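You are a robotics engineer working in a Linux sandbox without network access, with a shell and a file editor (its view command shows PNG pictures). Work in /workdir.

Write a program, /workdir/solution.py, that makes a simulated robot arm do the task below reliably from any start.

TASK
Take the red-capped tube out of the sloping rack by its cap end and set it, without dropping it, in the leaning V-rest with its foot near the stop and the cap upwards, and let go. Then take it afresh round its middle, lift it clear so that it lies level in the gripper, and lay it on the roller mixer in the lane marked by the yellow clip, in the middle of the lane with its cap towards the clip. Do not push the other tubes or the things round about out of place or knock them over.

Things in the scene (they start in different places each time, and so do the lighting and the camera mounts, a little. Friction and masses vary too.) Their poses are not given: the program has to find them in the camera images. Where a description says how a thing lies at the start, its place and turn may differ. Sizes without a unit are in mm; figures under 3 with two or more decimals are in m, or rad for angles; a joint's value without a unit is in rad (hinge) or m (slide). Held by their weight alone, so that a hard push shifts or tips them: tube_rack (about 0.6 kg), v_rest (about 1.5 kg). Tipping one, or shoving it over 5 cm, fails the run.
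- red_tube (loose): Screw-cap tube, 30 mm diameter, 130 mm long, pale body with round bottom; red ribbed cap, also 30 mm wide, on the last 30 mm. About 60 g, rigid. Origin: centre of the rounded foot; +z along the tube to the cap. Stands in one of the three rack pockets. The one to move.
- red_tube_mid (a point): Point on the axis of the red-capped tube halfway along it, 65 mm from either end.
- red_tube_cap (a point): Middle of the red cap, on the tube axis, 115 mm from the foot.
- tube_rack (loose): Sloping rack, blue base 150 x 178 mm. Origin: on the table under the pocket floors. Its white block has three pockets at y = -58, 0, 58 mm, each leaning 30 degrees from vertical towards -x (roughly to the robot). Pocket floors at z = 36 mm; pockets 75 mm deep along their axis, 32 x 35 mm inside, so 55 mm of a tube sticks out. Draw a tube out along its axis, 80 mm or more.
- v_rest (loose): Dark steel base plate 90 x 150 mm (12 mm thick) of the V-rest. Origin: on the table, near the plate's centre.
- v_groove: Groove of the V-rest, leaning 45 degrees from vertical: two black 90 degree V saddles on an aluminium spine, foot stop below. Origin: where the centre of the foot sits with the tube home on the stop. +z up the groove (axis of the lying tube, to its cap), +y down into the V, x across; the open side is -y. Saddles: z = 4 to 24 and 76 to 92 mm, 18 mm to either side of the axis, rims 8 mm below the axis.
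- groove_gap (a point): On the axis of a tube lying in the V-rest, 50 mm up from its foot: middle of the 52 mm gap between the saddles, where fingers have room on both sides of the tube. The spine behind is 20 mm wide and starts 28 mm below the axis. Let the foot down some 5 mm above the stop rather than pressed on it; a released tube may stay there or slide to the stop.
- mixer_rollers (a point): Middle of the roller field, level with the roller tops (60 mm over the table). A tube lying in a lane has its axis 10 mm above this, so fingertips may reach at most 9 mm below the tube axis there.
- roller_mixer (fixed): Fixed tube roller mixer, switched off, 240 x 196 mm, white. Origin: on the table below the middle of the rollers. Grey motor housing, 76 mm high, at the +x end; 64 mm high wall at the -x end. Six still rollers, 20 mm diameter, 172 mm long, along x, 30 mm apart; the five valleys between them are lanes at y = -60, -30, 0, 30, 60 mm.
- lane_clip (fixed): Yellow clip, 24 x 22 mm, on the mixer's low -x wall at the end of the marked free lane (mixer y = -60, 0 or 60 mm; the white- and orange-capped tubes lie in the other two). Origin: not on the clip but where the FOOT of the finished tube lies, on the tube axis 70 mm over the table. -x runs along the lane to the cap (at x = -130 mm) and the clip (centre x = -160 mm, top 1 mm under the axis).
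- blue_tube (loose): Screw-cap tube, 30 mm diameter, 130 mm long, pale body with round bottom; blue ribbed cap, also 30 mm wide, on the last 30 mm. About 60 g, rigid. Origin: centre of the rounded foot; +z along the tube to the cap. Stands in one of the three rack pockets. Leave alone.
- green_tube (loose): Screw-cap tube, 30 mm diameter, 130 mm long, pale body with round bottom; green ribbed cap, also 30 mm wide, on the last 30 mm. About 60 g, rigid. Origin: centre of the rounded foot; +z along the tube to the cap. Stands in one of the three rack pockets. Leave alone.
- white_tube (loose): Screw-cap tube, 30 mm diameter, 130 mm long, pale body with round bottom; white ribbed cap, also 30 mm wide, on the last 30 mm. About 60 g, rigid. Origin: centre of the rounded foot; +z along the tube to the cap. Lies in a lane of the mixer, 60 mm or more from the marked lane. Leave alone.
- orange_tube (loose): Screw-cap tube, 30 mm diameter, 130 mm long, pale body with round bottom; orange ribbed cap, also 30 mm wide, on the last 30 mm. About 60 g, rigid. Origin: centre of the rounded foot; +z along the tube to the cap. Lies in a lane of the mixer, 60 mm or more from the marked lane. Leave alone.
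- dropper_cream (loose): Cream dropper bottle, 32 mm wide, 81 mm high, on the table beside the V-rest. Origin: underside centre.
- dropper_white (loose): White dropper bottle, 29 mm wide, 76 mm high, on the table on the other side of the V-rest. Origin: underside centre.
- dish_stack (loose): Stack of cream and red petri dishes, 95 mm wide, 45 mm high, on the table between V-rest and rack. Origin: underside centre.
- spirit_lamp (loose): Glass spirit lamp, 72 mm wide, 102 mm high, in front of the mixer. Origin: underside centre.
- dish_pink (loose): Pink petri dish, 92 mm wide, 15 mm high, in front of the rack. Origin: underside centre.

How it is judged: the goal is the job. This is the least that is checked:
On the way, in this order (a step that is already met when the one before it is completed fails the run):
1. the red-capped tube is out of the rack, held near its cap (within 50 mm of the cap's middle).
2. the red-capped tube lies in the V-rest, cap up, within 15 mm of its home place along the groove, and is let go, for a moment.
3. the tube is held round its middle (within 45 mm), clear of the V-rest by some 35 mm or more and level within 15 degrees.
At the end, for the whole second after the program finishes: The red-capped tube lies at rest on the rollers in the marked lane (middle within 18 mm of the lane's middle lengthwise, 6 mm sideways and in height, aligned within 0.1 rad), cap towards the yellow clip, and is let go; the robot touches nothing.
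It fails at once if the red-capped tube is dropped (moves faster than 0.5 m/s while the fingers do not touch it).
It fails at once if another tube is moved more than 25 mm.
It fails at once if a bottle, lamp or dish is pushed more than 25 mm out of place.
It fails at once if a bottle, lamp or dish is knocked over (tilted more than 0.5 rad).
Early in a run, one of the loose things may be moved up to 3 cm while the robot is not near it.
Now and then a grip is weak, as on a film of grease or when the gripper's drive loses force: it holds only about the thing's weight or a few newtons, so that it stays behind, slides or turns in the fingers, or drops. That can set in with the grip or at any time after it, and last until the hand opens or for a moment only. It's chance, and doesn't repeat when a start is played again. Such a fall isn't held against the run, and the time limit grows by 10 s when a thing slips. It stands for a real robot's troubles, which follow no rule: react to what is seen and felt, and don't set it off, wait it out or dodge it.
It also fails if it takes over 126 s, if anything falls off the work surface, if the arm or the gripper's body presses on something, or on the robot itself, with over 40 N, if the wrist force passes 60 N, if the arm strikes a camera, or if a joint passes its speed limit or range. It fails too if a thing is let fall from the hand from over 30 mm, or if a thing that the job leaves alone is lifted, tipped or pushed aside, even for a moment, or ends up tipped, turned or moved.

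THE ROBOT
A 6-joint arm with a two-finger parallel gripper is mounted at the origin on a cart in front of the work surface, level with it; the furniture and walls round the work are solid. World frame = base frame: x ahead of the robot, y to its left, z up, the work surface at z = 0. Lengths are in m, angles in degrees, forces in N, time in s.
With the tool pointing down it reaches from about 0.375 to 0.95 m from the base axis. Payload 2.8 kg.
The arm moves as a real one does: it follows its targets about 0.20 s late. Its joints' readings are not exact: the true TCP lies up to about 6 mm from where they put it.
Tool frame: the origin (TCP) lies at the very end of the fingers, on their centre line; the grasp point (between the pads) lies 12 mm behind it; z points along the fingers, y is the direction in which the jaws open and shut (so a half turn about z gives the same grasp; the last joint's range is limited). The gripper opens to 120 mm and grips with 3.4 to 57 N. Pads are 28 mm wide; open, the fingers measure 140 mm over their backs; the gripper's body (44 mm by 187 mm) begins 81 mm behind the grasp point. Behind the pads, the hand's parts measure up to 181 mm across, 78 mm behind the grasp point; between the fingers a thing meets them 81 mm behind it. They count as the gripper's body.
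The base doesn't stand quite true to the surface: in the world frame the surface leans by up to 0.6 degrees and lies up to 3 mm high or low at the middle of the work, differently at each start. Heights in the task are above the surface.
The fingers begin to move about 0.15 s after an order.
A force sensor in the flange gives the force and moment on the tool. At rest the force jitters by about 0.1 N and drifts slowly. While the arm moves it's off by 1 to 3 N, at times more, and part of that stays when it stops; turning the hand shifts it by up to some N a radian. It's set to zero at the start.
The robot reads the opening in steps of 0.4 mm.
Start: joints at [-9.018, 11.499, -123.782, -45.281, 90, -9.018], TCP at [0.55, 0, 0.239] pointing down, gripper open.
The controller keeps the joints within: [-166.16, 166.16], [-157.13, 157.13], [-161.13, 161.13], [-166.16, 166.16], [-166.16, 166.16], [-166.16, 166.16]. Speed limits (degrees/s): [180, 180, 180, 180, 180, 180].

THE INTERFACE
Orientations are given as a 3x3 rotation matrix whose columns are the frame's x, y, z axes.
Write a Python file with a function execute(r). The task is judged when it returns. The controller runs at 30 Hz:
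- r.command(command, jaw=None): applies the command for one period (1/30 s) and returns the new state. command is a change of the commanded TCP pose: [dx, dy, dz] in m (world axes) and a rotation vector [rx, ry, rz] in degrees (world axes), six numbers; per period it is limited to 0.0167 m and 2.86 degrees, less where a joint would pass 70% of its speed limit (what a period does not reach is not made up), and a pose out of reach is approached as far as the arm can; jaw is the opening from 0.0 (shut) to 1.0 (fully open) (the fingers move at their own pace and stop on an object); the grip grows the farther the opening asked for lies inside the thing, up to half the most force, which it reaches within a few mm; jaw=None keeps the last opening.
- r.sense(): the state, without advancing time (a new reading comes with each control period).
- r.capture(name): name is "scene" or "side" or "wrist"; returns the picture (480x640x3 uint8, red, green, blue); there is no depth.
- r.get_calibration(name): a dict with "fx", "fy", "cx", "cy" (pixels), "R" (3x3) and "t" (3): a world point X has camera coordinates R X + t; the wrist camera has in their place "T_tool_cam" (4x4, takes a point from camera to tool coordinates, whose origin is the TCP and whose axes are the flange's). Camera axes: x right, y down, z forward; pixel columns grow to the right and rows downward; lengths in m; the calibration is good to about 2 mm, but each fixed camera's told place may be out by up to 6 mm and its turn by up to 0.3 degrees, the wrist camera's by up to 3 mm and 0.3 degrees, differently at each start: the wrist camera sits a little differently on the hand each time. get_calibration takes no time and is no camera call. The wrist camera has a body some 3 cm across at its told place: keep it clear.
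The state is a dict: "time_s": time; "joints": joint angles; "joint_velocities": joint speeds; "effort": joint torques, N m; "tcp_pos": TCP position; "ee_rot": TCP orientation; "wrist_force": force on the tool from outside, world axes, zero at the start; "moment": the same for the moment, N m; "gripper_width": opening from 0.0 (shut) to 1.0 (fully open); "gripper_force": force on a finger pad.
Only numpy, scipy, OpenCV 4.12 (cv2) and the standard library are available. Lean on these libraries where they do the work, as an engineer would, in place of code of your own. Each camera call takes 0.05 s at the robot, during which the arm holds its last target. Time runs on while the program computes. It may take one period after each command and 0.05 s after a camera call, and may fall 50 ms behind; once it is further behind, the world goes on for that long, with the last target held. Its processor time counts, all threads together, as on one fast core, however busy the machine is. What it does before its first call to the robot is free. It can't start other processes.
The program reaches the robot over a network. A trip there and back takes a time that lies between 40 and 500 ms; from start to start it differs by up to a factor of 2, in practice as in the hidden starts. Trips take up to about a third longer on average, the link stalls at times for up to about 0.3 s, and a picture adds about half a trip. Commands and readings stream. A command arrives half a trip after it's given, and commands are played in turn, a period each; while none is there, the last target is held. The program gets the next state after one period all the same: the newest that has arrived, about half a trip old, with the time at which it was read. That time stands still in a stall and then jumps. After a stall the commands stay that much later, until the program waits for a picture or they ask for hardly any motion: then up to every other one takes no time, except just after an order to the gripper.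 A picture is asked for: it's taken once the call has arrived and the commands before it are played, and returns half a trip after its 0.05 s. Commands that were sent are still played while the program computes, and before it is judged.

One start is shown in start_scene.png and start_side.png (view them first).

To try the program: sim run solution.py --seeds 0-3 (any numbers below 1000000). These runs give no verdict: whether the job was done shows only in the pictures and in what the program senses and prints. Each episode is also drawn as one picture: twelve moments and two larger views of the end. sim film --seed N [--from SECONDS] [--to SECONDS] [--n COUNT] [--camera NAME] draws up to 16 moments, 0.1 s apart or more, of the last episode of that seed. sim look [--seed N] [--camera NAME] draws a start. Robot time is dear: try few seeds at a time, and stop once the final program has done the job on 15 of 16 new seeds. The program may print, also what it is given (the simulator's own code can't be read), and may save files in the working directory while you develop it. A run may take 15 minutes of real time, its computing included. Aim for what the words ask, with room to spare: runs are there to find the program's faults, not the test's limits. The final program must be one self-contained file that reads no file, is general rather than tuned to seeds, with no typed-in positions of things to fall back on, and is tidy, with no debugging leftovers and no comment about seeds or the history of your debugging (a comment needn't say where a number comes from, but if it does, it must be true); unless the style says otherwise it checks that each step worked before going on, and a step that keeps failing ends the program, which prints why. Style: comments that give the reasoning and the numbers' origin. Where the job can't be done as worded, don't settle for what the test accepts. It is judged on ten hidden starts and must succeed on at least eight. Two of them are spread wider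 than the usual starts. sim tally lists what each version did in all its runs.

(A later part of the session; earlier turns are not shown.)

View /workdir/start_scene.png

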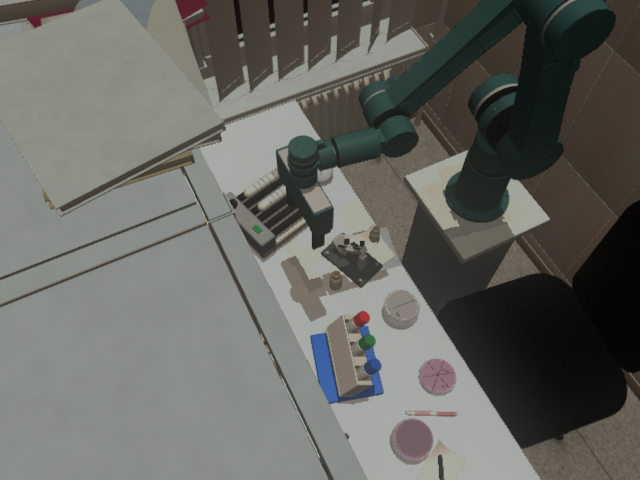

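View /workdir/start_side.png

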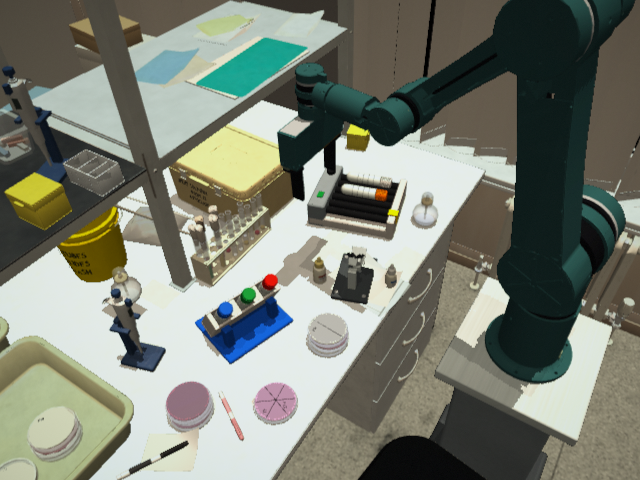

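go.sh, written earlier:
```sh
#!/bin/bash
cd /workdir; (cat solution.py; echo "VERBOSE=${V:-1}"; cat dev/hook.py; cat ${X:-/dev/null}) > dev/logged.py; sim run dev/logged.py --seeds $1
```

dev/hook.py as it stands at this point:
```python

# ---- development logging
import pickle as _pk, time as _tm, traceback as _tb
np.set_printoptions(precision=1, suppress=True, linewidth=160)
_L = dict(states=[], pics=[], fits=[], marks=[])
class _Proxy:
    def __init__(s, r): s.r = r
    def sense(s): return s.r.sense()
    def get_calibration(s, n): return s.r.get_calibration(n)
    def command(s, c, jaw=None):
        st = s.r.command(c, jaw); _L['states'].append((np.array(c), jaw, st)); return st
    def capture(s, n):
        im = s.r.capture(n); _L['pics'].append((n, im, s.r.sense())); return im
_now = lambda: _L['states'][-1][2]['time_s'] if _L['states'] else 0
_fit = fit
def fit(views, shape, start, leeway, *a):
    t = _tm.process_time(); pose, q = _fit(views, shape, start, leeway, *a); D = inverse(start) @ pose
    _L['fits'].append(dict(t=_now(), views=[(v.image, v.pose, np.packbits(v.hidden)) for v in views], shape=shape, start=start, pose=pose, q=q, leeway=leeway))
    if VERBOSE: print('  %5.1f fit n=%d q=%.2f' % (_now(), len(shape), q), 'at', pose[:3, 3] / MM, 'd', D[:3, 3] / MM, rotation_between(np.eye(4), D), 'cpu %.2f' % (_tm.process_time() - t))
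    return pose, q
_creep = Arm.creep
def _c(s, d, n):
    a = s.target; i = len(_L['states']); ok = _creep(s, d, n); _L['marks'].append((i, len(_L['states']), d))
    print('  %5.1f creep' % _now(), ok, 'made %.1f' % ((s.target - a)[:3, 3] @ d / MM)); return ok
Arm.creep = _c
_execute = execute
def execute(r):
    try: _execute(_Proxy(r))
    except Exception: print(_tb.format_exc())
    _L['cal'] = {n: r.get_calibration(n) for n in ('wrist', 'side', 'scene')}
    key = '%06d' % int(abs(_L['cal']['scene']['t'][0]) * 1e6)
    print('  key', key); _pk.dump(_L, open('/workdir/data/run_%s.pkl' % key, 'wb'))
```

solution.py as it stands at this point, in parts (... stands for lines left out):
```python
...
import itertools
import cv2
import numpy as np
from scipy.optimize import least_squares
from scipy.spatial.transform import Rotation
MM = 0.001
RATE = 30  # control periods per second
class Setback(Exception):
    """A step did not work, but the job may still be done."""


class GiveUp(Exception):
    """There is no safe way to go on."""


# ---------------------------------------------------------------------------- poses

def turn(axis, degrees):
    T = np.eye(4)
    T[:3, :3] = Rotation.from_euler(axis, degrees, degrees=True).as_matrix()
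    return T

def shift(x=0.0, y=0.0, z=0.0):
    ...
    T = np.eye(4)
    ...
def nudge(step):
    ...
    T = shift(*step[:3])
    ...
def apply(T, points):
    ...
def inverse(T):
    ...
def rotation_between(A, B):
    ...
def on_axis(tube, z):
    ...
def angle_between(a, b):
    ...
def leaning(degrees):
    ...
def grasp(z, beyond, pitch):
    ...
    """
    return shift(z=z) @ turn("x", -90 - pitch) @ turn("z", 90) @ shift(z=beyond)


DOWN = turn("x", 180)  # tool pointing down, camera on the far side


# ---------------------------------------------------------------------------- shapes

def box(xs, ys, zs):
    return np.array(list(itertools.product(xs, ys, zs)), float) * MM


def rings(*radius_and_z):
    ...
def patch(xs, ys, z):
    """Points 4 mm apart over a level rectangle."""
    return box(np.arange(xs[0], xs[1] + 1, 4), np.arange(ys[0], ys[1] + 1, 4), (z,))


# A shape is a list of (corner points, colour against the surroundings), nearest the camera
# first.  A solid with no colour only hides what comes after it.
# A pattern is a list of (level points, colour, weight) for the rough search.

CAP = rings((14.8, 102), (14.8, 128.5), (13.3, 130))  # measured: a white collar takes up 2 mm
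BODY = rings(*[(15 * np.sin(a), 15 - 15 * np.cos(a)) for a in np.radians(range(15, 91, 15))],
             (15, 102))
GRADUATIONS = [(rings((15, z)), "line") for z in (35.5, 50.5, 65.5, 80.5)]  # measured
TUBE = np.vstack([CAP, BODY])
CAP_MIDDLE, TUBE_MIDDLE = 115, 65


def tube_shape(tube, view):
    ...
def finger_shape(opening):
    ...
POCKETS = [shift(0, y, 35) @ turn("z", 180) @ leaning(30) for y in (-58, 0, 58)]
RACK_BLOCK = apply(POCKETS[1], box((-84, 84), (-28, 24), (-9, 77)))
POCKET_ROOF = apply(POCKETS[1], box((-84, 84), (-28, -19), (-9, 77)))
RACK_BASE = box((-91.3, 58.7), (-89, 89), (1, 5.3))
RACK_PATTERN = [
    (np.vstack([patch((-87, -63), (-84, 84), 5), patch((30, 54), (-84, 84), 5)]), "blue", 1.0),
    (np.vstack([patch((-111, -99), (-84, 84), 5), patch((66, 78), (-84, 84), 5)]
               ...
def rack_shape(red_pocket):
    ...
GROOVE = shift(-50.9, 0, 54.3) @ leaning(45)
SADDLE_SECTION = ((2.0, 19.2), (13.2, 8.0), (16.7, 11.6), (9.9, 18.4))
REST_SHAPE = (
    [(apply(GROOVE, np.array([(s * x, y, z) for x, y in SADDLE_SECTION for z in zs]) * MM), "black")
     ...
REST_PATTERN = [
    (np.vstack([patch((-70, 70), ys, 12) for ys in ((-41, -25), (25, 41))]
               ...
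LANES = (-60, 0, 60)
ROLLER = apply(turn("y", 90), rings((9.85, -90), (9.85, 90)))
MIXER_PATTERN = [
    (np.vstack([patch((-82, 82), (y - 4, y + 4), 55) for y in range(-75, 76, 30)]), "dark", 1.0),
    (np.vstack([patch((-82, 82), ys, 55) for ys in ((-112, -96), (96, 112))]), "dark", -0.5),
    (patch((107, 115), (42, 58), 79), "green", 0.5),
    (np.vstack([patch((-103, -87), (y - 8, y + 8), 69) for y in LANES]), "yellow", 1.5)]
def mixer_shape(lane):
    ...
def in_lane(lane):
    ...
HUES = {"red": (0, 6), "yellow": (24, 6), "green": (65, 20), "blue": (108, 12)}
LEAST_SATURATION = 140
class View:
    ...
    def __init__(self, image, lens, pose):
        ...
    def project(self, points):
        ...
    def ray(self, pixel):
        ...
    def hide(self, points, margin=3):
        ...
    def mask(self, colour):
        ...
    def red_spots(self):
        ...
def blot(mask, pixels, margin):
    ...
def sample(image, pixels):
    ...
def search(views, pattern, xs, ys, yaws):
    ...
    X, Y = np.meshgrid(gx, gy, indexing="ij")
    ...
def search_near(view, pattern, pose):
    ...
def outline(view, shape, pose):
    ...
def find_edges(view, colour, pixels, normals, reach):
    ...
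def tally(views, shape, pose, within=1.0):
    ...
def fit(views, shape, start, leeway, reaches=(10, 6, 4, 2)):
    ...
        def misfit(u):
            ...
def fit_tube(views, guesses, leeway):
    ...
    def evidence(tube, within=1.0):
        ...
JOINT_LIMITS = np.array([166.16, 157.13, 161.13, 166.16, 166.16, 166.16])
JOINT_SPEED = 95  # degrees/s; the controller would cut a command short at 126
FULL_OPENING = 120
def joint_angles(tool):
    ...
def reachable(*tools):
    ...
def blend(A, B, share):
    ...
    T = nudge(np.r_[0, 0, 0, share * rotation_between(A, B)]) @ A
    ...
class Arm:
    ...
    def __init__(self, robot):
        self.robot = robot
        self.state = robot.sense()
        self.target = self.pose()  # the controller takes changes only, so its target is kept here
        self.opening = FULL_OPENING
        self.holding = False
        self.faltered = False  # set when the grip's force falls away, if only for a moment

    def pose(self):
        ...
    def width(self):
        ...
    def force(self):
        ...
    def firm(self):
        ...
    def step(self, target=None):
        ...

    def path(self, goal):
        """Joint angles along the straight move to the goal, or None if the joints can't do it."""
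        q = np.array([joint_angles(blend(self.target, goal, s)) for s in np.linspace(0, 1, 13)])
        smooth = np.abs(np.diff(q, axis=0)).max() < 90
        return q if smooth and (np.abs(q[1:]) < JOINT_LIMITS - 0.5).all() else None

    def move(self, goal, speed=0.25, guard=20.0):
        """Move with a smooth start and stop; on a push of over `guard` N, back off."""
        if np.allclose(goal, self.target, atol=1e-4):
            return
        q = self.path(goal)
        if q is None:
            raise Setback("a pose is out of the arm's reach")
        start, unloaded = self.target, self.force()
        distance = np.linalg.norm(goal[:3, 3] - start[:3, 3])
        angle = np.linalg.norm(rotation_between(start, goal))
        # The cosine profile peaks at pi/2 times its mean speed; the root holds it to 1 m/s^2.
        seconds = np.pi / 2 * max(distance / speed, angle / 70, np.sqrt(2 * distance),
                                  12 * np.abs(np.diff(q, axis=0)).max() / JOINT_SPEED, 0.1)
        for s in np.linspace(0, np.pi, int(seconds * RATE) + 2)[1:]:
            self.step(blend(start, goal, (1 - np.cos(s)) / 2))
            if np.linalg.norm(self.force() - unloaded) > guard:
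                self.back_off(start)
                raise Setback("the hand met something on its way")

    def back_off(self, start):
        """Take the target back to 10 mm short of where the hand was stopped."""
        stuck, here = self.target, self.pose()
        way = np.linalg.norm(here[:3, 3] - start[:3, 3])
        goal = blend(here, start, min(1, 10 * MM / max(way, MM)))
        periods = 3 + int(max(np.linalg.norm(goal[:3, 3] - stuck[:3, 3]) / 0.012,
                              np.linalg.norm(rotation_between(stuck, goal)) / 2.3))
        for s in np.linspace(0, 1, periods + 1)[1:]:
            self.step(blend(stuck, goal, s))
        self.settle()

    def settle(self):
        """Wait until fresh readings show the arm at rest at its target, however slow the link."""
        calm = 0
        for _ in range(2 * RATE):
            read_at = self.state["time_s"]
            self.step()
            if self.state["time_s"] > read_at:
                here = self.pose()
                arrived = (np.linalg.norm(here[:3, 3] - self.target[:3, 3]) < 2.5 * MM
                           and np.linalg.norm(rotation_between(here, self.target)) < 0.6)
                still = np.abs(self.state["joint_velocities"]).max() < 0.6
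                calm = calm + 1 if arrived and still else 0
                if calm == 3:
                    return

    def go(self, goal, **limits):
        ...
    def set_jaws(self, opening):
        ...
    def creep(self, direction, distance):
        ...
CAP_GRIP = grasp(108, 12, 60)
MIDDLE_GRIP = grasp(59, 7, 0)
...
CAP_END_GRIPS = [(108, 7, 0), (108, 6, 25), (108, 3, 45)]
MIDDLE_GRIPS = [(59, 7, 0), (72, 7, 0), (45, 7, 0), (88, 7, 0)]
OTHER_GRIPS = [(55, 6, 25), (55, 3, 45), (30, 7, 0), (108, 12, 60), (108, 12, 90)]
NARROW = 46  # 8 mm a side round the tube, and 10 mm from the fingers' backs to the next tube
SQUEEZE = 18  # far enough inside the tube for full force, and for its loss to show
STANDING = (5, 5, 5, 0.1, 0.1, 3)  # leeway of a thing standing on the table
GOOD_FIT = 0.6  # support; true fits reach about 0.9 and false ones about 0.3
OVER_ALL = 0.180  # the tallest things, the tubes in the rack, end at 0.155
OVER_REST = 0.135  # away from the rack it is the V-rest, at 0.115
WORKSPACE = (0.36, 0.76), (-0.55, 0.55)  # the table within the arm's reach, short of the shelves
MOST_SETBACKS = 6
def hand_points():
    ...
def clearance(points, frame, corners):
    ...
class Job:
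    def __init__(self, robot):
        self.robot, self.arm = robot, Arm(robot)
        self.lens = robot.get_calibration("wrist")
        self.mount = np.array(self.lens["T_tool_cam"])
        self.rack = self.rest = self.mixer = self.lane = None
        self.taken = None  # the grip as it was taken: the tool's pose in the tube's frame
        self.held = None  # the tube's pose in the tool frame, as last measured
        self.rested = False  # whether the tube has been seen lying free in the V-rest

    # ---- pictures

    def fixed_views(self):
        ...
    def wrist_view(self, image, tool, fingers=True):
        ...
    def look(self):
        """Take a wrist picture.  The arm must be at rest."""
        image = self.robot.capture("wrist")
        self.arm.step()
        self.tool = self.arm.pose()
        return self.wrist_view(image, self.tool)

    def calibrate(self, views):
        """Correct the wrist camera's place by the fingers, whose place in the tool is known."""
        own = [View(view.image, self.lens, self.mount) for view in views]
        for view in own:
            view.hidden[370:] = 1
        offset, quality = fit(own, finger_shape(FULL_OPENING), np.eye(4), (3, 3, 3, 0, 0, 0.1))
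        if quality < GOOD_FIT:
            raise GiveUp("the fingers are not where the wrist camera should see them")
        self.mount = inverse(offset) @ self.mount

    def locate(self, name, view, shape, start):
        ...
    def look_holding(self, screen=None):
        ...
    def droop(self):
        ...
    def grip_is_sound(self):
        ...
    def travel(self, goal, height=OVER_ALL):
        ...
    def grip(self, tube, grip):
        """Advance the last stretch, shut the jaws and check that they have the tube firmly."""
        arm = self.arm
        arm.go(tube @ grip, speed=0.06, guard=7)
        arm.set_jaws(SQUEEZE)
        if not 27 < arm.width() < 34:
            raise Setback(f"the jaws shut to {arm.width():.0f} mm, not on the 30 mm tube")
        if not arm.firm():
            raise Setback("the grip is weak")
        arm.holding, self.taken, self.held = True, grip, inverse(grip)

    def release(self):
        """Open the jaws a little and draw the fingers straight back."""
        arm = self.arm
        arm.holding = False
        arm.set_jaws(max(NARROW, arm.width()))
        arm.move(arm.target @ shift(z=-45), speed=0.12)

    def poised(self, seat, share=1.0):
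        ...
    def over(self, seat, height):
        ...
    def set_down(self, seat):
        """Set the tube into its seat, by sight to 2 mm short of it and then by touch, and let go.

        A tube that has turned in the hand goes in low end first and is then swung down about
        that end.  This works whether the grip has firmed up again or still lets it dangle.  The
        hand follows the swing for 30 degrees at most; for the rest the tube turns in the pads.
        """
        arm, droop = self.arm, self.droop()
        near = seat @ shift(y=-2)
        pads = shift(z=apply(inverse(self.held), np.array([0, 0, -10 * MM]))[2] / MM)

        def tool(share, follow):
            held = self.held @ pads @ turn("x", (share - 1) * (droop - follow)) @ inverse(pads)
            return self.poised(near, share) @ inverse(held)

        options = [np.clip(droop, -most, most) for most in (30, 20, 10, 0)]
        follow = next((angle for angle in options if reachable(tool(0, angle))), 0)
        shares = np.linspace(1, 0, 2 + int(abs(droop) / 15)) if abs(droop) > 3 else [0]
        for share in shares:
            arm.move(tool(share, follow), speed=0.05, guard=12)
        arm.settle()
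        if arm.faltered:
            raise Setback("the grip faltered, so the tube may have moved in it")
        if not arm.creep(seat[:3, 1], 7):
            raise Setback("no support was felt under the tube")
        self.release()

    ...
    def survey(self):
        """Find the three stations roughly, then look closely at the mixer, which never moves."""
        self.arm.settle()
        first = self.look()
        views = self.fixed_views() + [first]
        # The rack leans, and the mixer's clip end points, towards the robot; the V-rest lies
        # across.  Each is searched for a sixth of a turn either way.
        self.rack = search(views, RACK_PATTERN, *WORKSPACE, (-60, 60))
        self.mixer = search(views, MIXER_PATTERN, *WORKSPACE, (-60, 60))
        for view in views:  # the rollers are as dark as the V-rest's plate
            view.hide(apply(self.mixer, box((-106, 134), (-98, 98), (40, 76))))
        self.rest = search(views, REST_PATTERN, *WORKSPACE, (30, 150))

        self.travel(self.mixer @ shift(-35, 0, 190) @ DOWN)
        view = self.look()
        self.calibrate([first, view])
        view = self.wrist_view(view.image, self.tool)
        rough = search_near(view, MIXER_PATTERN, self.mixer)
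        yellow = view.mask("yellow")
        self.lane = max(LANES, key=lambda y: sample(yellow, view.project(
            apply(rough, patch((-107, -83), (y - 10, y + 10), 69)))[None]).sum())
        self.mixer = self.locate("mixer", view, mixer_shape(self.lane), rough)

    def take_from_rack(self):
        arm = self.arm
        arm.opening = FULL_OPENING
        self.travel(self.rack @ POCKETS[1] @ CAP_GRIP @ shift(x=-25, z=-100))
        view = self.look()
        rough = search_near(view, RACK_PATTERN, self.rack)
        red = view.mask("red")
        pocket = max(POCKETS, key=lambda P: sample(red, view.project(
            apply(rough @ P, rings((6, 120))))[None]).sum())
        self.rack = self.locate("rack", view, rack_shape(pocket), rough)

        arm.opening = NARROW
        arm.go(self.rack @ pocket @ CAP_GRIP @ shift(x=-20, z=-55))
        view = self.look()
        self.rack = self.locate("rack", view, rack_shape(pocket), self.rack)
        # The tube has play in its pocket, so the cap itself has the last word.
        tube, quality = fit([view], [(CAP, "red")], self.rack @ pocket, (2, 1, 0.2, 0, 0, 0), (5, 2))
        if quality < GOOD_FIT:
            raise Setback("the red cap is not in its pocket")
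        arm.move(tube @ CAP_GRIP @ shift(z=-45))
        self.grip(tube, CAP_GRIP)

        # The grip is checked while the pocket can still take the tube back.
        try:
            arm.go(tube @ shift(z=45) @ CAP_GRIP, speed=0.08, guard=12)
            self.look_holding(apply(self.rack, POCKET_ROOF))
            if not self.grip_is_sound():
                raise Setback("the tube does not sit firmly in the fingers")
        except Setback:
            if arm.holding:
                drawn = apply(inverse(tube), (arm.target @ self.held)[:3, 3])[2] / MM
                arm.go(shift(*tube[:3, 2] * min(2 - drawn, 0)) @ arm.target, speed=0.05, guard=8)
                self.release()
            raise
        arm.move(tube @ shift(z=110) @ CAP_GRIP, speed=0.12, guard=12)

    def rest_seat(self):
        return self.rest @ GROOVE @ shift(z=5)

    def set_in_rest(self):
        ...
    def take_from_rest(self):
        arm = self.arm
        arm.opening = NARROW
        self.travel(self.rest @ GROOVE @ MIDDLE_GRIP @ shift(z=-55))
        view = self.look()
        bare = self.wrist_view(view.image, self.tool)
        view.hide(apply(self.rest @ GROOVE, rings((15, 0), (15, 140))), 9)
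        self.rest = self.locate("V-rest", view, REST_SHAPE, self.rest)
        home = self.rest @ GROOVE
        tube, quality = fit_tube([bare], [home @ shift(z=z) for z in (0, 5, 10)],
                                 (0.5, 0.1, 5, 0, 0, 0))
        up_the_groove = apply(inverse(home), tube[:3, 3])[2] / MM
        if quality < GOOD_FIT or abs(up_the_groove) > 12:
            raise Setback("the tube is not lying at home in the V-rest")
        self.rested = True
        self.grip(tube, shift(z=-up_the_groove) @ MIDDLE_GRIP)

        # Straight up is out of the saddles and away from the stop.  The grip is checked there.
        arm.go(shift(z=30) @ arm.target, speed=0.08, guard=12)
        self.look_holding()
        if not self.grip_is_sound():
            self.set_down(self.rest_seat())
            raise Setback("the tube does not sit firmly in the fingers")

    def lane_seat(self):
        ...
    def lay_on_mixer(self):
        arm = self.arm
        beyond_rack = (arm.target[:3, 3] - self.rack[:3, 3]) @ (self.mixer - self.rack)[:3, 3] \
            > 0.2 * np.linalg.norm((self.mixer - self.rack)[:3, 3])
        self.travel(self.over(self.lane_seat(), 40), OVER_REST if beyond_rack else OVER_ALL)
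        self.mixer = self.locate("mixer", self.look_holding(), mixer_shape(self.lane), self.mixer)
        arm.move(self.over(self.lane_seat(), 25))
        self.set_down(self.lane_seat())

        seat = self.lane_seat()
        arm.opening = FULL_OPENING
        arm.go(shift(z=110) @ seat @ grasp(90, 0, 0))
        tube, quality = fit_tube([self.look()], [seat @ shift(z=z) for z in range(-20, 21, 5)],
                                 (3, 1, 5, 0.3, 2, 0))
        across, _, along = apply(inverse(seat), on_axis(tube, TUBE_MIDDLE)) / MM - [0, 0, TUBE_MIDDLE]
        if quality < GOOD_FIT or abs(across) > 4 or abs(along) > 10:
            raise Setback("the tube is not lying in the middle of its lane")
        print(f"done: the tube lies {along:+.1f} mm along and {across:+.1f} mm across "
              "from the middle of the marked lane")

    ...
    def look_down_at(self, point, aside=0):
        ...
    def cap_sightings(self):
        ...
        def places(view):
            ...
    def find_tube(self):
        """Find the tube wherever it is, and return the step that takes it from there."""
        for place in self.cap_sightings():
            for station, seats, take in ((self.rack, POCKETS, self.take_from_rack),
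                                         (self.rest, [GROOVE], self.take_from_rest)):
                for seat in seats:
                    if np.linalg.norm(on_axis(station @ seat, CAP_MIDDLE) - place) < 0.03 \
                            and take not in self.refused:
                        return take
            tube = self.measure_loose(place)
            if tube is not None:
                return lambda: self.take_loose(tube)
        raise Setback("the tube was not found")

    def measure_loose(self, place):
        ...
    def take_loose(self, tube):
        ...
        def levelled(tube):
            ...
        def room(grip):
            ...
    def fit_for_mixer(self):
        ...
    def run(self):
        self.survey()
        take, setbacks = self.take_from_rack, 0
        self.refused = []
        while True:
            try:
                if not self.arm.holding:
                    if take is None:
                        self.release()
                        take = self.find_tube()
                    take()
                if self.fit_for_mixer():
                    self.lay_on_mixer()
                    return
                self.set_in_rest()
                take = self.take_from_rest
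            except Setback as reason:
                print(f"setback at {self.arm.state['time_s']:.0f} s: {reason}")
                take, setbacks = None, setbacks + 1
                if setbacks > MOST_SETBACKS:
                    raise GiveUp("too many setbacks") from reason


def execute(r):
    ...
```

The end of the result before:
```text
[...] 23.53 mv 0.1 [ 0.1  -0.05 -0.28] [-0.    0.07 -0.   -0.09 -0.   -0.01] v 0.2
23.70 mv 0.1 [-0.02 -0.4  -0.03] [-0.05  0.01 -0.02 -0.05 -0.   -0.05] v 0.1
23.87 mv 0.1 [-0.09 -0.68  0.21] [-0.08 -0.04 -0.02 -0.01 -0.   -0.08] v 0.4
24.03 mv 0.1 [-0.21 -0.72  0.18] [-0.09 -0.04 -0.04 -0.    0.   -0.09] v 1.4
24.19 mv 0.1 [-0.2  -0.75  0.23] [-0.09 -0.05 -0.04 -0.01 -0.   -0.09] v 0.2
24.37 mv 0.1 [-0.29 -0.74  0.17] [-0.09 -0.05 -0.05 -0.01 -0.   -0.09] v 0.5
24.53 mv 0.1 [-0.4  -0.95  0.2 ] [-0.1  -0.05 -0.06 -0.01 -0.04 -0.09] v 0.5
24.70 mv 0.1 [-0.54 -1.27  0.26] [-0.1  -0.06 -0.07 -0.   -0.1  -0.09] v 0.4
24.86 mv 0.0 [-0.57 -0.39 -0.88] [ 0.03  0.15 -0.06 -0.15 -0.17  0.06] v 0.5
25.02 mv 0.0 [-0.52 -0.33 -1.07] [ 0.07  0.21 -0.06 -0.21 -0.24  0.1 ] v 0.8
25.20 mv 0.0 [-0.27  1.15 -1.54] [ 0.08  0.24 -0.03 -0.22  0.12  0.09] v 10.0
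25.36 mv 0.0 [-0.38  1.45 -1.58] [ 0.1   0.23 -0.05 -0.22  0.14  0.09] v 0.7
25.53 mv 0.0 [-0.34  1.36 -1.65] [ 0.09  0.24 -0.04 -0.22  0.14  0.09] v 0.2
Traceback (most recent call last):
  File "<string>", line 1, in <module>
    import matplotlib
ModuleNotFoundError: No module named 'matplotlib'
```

```bash
cd /workdir; cat > dev/ed.py <<'E'
class Ed:
    def __init__(s): s.t=open('/workdir/solution.py').read()
    def rep(s,a,b):
        assert s.t.count(a)==1,(s.t.count(a),a); s.t=s.t.replace(a,b)
    def between(s,a,b,new):
        assert s.t.count(a)==1,(s.t.count(a),a); i=s.t.index(a); j=s.t.index(b,i+1); s.t=s.t[:i]+new+s.t[j:]
    def save(s): open('/workdir/solution.py','w').write(s.t)
E
python3 - <<'E'
import sys; sys.path.insert(0,'dev')
from ed import Ed
e=Ed()
e.rep("             (15, 102))","             (15, 99.5))")
e.rep("# measured: a white collar takes up 2 mm","# measured: the ribbed part")
e.rep('''        self.target = self.pose()  # the controller takes changes only, so its target is kept here
''','''        # The controller takes only changes of its target, so the target is kept here.  It begins
        # at the stated start pose; the first readings are no use, as the arm is still sagging.
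        self.target = shift(550, 0, 239) @ DOWN
''')
e.between("    def move(self, goal","    def back_off",'''    def move(self, goal, speed=0.3, guard=20.0, dwell=0.0):
        """Move with a smooth start and stop; on a push of over `guard` N, back off."""
        q = self.path(goal)
        if q is None:
            raise Setback("a pose is out of the arm's reach")
        start, unloaded = self.target, self.force()
        distance = np.linalg.norm(goal[:3, 3] - start[:3, 3])
        angle = np.linalg.norm(rotation_between(start, goal))
        # The cosine profile peaks at pi/2 times its mean speed; the root holds it to 1 m/s^2.
        seconds = np.pi / 2 * max(distance / speed, angle / 75, np.sqrt(2 * distance),
                                  12 * np.abs(np.diff(q, axis=0)).max() / JOINT_SPEED)
        phases = np.linspace(0, np.pi, int(seconds * RATE) + 2)[1:]
        for phase in np.r_[phases, np.full(int(dwell * RATE), np.pi)]:
            self.step(blend(start, goal, (1 - np.cos(phase)) / 2))
            if np.linalg.norm(self.force() - unloaded) > guard:
                self.back_off(start)
                raise Setback("the hand met something on its way")

    def go(self, goal, **limits):
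        """Move, and allow the half second that the lagging arm needs to come within 0.5 mm."""
        self.move(goal, dwell=0.55, **limits)

''')
e.between("    def settle(self)","# -----------",'''    def at_rest(self):
        return (np.abs(self.state["joint_velocities"]).max() < 1.2
                and np.linalg.norm(self.pose()[:3, 3] - self.target[:3, 3]) < 2 * MM)

    def settle(self):
        """Wait until the readings, which come late, show the arm at rest at its target."""
        calm = 0
        for _ in range(int(1.5 * RATE)):
            self.step()
            calm = calm + 1 if self.at_rest() else 0
            if calm == 3:
                return

    def set_jaws(self, opening):
        """Open or shut the jaws, and wait until they have got there or stopped on something."""
        self.opening = opening
        first, recent = self.width(), []
        for _ in range(3 * RATE):
            if abs(self.width() - opening) < 2:
                return
            read_at = self.state["time_s"]
            self.step()
            if self.state["time_s"] > read_at:  # a stalled link repeats its last reading
                recent.append(self.width())
            if len(recent) > 5 and np.ptp(recent[-5:]) < 0.5 and abs(self.width() - first) > 3:
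                return

    def touch_down(self, distance):
        """Sink until the hand feels a support; say whether it did within `distance` mm.

        At 3 mm/s the arm's lag and the slowest link let it go on for about 2 mm, which is then
        taken back.  A creeping arm's force reading wanders by under 1 N, so 1.5 N is a touch.
        """
        lifts = []
        for _ in range(4):
            self.step()
            lifts.append(self.force()[2])
        unloaded, start = np.mean(lifts), self.target
        for travel in np.arange(0.1, distance + 2, 0.1):
            self.step(shift(z=-min(travel, distance)) @ start)
            lifts.append(self.force()[2])
            if np.mean(lifts[-3:]) - unloaded > 1.5:
                self.step(shift(z=(self.pose()[2, 3] - start[2, 3]) / MM + 0.5) @ start)
                return True
        return False


''')
e.between('''        """Take a wrist picture.  The arm must''','''    def calibrate''','''        """Take a wrist picture with the arm at rest, so that its readings say from where."""
        image = self.robot.capture("wrist")
        self.arm.step()
        if not self.arm.at_rest():
            self.arm.settle()
            image = self.robot.capture("wrist")
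            self.arm.step()
        self.tool = self.arm.pose()
        return self.wrist_view(image, self.tool)

''')
e.rep('''        arm.go(tube @ grip, speed=0.06, guard=7)
''','''        arm.set_jaws(NARROW)
        arm.move(tube @ grip, speed=0.07, guard=7, dwell=0.3)
''')
e.rep('''        near = seat @ shift(y=-2)
''','''        near = shift(z=2) @ seat
''')
e.rep("if not arm.creep(seat[:3, 1], 7):","if not arm.touch_down(9):")
e.rep("return self.rest @ GROOVE @ shift(z=5)","return self.rest @ GROOVE @ shift(z=6)")
e.rep('''        self.arm.settle()
        first = self.look()
        views = self.fixed_views() + [first]
''','''        views = self.fixed_views()
        first = self.look()
        views.append(first)
''')
e.rep('''        arm.opening = FULL_OPENING
        self.travel(self.rack @ POCKETS[1] @ CAP_GRIP @ shift(x=-25, z=-100))''','''        arm.opening = NARROW
        self.travel(self.rack @ POCKETS[1] @ CAP_GRIP @ shift(x=-35, z=-100))''')
e.rep('''        arm.opening = NARROW
        arm.go(self.rack @ pocket''','''        arm.go(self.rack @ pocket''')
e.rep('''            raise Setback("the red cap is not in its pocket")''','''            self.not_in.add("rack")
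            raise Setback("the red cap is not in its pocket")''')
e.rep('''            raise Setback("the tube is not lying at home''','''            self.not_in.add("V-rest")
            raise Setback("the tube is not lying at home''')
e.rep('''            for station, seats, take in ((self.rack, POCKETS, self.take_from_rack),
                                         (self.rest, [GROOVE], self.take_from_rest)):
                for seat in seats:
                    if np.linalg.norm(on_axis(station @ seat, CAP_MIDDLE) - place) < 0.03 \\
                            and take not in self.refused:
                        return take
''','''            for name, seat, take in ([("rack", self.rack @ P, self.take_from_rack) for P in POCKETS]
                                     + [("V-rest", self.rest @ GROOVE, self.take_from_rest)]):
                near = np.linalg.norm(on_axis(seat, CAP_MIDDLE) - place) < 30 * MM
                if near and name not in self.not_in:
                    return take
''')
e.rep("        self.refused = []\n","")
e.rep('''lying free in the V-rest

''','''lying free in the V-rest
        self.not_in = set()  # where a close look has failed to find it since it was last held

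''')
e.rep('''True, grip, inverse(grip)
''','''True, grip, inverse(grip)
        self.not_in.clear()
''')
e.rep('''        arm.move(arm.target @ shift(z=-45), speed=0.12)
''','''        if arm.target[2, 3] < OVER_ALL:
            arm.move(arm.target @ shift(z=-45), speed=0.12)
''')
e.save()
s=open('dev/hook.py').read()
i=s.index('_creep ='); j=s.index('_execute =')
s=s[:i]+'''_td = Arm.touch_down
def _c(s, n):
    a = s.target; ok = _td(s, n)
    print('  %5.1f touch' % _now(), ok, 'made %.1f' % ((a - s.target)[2, 3] / MM)); return ok
Arm.touch_down = _c
_lh = Job.look_holding
def _l(s, *a):
    v = _lh(s, *a); D = s.taken @ s.held
    print('  %5.1f held droop %.1f' % (_now(), s.droop()), 'off', (apply(D, s.taken[:3,3]) - s.taken[:3,3]) / MM, 'gf %.0f' % s.arm.state['gripper_force']); return v
Job.look_holding = _l
_loc = Job.locate
def _lo(s, name, v, sh, st):
    p = _loc(s, name, v, sh, st)
    if not VERBOSE: print('  %5.1f %s q=%.2f' % (_now(), name, _L['fits'][-1]['q']), p[:3, 3] / MM, 'yaw %.0f' % np.degrees(np.arctan2(p[1, 0], p[0, 0])), 'd', (inverse(st) @ p)[:3, 3] / MM)
    return p
Job.locate = _lo
'''+s[j:]
s=s.replace("    print('  key', key);","    g=[x[2] for x in _L['states'] if x[1]<.2 and 26<x[2]['gripper_width']*120<31 and x[2]['gripper_force']<20]\n    print('  key', key, 'fingers', _L['fits'][0]['pose'][:3,3]/MM if _L['fits'] else '', 'pics', len(_L['pics']), 'weak at', sorted({round(x['time_s']) for x in g}));")
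open('dev/hook.py','w').write(s)
E
V=0 dev/go.sh 2-7
```

```text
seed 2: ran (54.92 s, 1.38 s of it while the program computed)
  peaks (forces smoothed over 0.04 s; joint_speed as a share of its limit): {'wrist_N': 18.78, 'joint_speed': 0.41}
  printed:
        4.4 mixer q=1.00 [ 535.3 -344.8   -9. ] yaw 0 d [ 1.3 -0.8 -9. ]
        8.7 rack q=0.96 [566.5 200.5  -6.9] yaw -37 d [ 2.6 -2.4 -6.9]
       10.2 rack q=0.96 [566.  200.4  -5.9] yaw -37 d [-0.3 -0.3  1. ]
       14.4 held droop 0.1 off [ -0.    0.1 -21. ] gf 28
    setback at 17 s: the tube does not sit firmly in the fingers
       21.8 rack q=0.85 [566.8 200.3  -6.1] yaw -37 d [ 0.3 -2.5 -6.1]
       23.3 rack q=0.86 [565.9 200.5  -6.1] yaw -37 d [-0.9 -0.4  0.1]
       27.5 held droop -0.8 off [ 0.  -1.6  2.1] gf 28
       31.7 held droop -0.8 off [ 0.  -1.9  2.4] gf 28
       31.7 V-rest q=0.97 [529.3 -62.7  -6.6] yaw 100 d [ 1.4  0.4 -6.6]
       34.1 held droop -1.0 off [ 0.1 -1.6  2.1] gf 28
       34.1 V-rest q=0.99 [529.  -61.9  -6.2] yaw 100 d [0.9 0.2 0.4]
       36.1 touch True made -0.5
       40.4 V-rest q=0.97 [529.3 -58.2  -5.8] yaw 100 d [ 3.5 -1.   0.4]
       44.2 held droop 0.2 off [ 0.2 -1.   0.5] gf 28
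       48.2 held droop 0.0 off [ 0.1 -1.2  0.4] gf 28
       48.2 mixer q=0.98 [ 535.5 -344.6   -9.2] yaw 0 d [ 0.1  0.2 -0.2]
       50.5 touch True made 0.5
    done: the tube lies +1.3 mm along and -0.2 mm across from the middle of the marked lane
      key 443575 fingers [-1.  -0.7 -2.2] pics 17 weak at [12, 13]
seed 3: ran (42.98 s, 0.47 s of it while the program computed)
  peaks (forces smoothed over 0.04 s; joint_speed as a share of its limit): {'wrist_N': 10.51, 'joint_speed': 0.35}
  printed:
        5.6 mixer q=0.92 [ 566.1 -280.1   -9. ] yaw -7 d [ 0.1 -0.1 -9. ]
        9.7 rack q=0.89 [557.5 298.5  -8.6] yaw -7 d [-0.8  2.4 -8.6]
       11.3 rack q=0.89 [558.  298.   -7.4] yaw -7 d [ 0.5 -0.4  1.2]
       15.4 held droop 0.5 off [ 0.1 -0.4  1.5] gf 28
       19.8 held droop 0.4 off [ 0.1 -0.3  1.4] gf 28
       19.8 V-rest q=0.95 [494.6  81.6  -8.4] yaw 101 d [ 1.5 -0.8 -8.4]
       22.1 held droop 0.3 off [0.1 0.1 1. ] gf 28
       22.1 V-rest q=1.00 [493.9  81.9  -8. ] yaw 101 d [0.4 0.6 0.5]
       24.4 touch True made 1.4
       28.7 V-rest q=0.89 [493.1  86.9  -7.4] yaw 101 d [ 5.1 -0.2  0.6]
       32.5 held droop 0.0 off [ 0.2 -1.4  0.3] gf 28
       36.5 held droop -0.2 off [ 0.1 -1.6  0.3] gf 28
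       36.5 mixer q=0.96 [ 566.2 -280.    -8.8] yaw -7 d [0.2 0.1 0.3]
       38.8 touch True made 0.4
    done: the tube lies +0.2 mm along and -0.1 mm across from the middle of the marked lane
      key 434593 fingers [ 1.4 -1.  -4.2] pics 14 weak at []
seed 4: ran (43.11 s, 0.57 s of it while the program computed)
  peaks (forces smoothed over 0.04 s; joint_speed as a share of its limit): {'wrist_N': 12.5, 'joint_speed': 0.4}
  printed:
        5.3 mixer q=0.96 [ 538.2 -150.6   -3.7] yaw 6 d [ 0.3  1.4 -3.7]
        8.6 rack q=0.98 [604.1 251.7  -7.4] yaw -5 d [ 2.2 -0.  -7.4]
       10.2 rack q=0.93 [603.4 252.2  -6.5] yaw -5 d [-0.8  0.4  0.9]
       14.4 held droop 1.0 off [ 0.1 -2.   2.9] gf 28
       19.2 held droop 1.2 off [ 0.2 -2.3  3.2] gf 28
       19.2 V-rest q=0.96 [463.7  70.7  -2.6] yaw 80 d [-1.  -1.9 -2.6]
       21.5 held droop 1.0 off [ 0.2 -2.   2.9] gf 28
       21.5 V-rest q=0.98 [462.7  71.   -2.9] yaw 80 d [ 0.1  1.  -0.3]
       23.8 touch True made 0.6
       28.1 V-rest q=0.82 [462.6  77.2  -1.5] yaw 80 d [6.1 1.2 1.3]
       32.0 held droop -0.2 off [ 0.3 -1.3  0.5] gf 28
       36.4 held droop -0.3 off [ 0.3 -1.5  0.4] gf 28
       36.4 mixer q=0.96 [ 538.6 -149.6   -3.2] yaw 5 d [0.5 0.9 0.6]
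       38.8 touch True made 0.3
    done: the tube lies -0.3 mm along and -0.2 mm across from the middle of the marked lane
      key 456611 fingers [ 1.8 -1.  -0.6] pics 14 weak at []
seed 5: ran (46.36 s, 0.51 s of it while the program computed)
  peaks (forces smoothed over 0.04 s; joint_speed as a share of its limit): {'wrist_N': 13.98, 'joint_speed': 0.37}
  printed:
        6.5 mixer q=0.99 [ 547.9 -326.3  -10.3] yaw 13 d [  2.2   1.2 -10.3]
       11.2 rack q=0.98 [621.8 316.3  -6.7] yaw -9 d [ 3.7  0.9 -6.7]
       12.9 rack q=0.98 [622.  315.7  -5.7] yaw -9 d [ 0.3 -0.5  1. ]
       17.2 held droop 0.6 off [ 0.1 -1.   2.1] gf 28
       21.7 held droop 0.8 off [ 0.1 -1.4  2.6] gf 28
       21.7 V-rest q=0.99 [506.6 124.2  -5.8] yaw 100 d [ 0.1 -0.6 -5.8]
       24.1 held droop 0.7 off [ 0.  -0.8  2. ] gf 28
       24.1 V-rest q=0.99 [505.9 124.7  -5.3] yaw 100 d [0.6 0.7 0.5]
       26.6 touch True made 0.9
       31.1 V-rest q=0.93 [504.8 129.4  -5.2] yaw 100 d [4.9 0.2 0.1]
       35.2 held droop 0.0 off [ 0.1 -1.9  0.2] gf 28
       39.7 held droop -0.0 off [ 0.1 -1.8  0.3] gf 28
       39.7 mixer q=1.00 [ 548.  -325.9  -10.2] yaw 13 d [0.2 0.4 0.1]
       41.9 touch True made 0.2
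    done: the tube lies +1.1 mm along and -0.6 mm across from the middle of the marked lane
      key 463444 fingers [ 3.3 -0.4 -1.6] pics 14 weak at []
seed 6: ran (46.41 s, 0.38 s of it while the program computed)
  peaks (forces smoothed over 0.04 s; joint_speed as a share of its limit): {'wrist_N': 29.74, 'joint_speed': 0.39}
  printed:
        6.5 mixer q=0.97 [ 526.5 -353.5   -5. ] yaw -13 d [ 0.8 -1.4 -5. ]
       11.1 rack q=0.98 [578.6 318.9  -6.2] yaw -1 d [ 4.6 -1.1 -6.2]
       12.8 rack q=0.97 [578.8 317.9  -5.2] yaw -1 d [ 0.3 -1.   1. ]
       17.1 held droop 1.0 off [ 0.1 -1.5  2.3] gf 28
       22.1 held droop 1.1 off [ 0.1 -1.7  2.5] gf 28
       22.1 V-rest q=0.98 [534.  100.5  -4.3] yaw 81 d [ 0.5 -4.  -4.3]
       24.5 held droop 0.9 off [ 0.1 -1.2  2.1] gf 28
       24.5 V-rest q=0.98 [533.1 100.9  -2.9] yaw 81 d [0.3 0.9 1.4]
       26.9 touch True made 0.9
       31.3 V-rest q=0.94 [532.8 105.4  -2.3] yaw 81 d [4.4 1.  0.6]
       35.3 held droop -0.2 off [ 0.2 -2.6  0.7] gf 28
       39.8 held droop -0.2 off [ 0.1 -2.6  0.7] gf 28
       39.8 mixer q=1.00 [ 526.8 -353.3   -5.4] yaw -13 d [ 0.3  0.3 -0.4]
       41.9 touch True made -0.9
    done: the tube lies +1.1 mm along and -0.2 mm across from the middle of the marked lane
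      key 449488 fingers [ 1.1 -0.2 -4.9] pics 14 weak at [15]
seed 7: ran (45.68 s, 0.55 s of it while the program computed)
  peaks (forces smoothed over 0.04 s; joint_speed as a share of its limit): {'wrist_N': 29.45, 'joint_speed': 0.35}
  printed:
        6.4 mixer q=0.96 [ 548.2 -278.4   -7.4] yaw -12 d [ 1.9  2.  -7.4]
       10.9 rack q=0.96 [627.4 291.9  -3.9] yaw -18 d [ 2.6 -3.5 -3.9]
       12.7 rack q=0.96 [626.6 292.3  -4. ] yaw -18 d [-0.9  0.2 -0.1]
       17.1 held droop 0.8 off [ 0.3 -1.5  2.1] gf 28
       21.3 held droop 0.8 off [ 0.3 -1.4  2.2] gf 28
       21.3 V-rest q=0.99 [546.7  66.2  -4.1] yaw 105 d [-1.9 -0.2 -4.1]
       23.8 held droop 0.7 off [ 0.3 -1.2  2. ] gf 28
       23.8 V-rest q=0.99 [546.1  66.8  -3.8] yaw 105 d [0.7 0.4 0.3]
       26.2 touch True made 0.3
       30.8 V-rest q=0.80 [545.7  70.8  -3.1] yaw 105 d [ 3.9 -0.6  0.7]
       34.8 held droop 0.1 off [ 0.3 -1.6  0.1] gf 29
       38.6 held droop -0.1 off [ 0.4 -1.9 -0. ] gf 29
       38.6 mixer q=1.00 [ 548.7 -278.7   -7.2] yaw -11 d [ 0.5 -0.1  0.1]
       40.9 touch True made -0.5
    done: the tube lies +1.4 mm along and -0.0 mm across from the middle of the marked lane
      key 458042 fingers [ 1.1 -1.8 -3.6] pics 14 weak at []
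seed 2 drawn, picture: /workdir/pics/film_12_2.png
seed 3 drawn, picture: /workdir/pics/film_12_3.png
seed 4 drawn, picture: /workdir/pics/film_12_4.png
seed 5 drawn, picture: /workdir/pics/film_12_5.png
seed 6 drawn, picture: /workdir/pics/film_12_6.png
seed 7 drawn, picture: /workdir/pics/film_12_7.png
6 run
```

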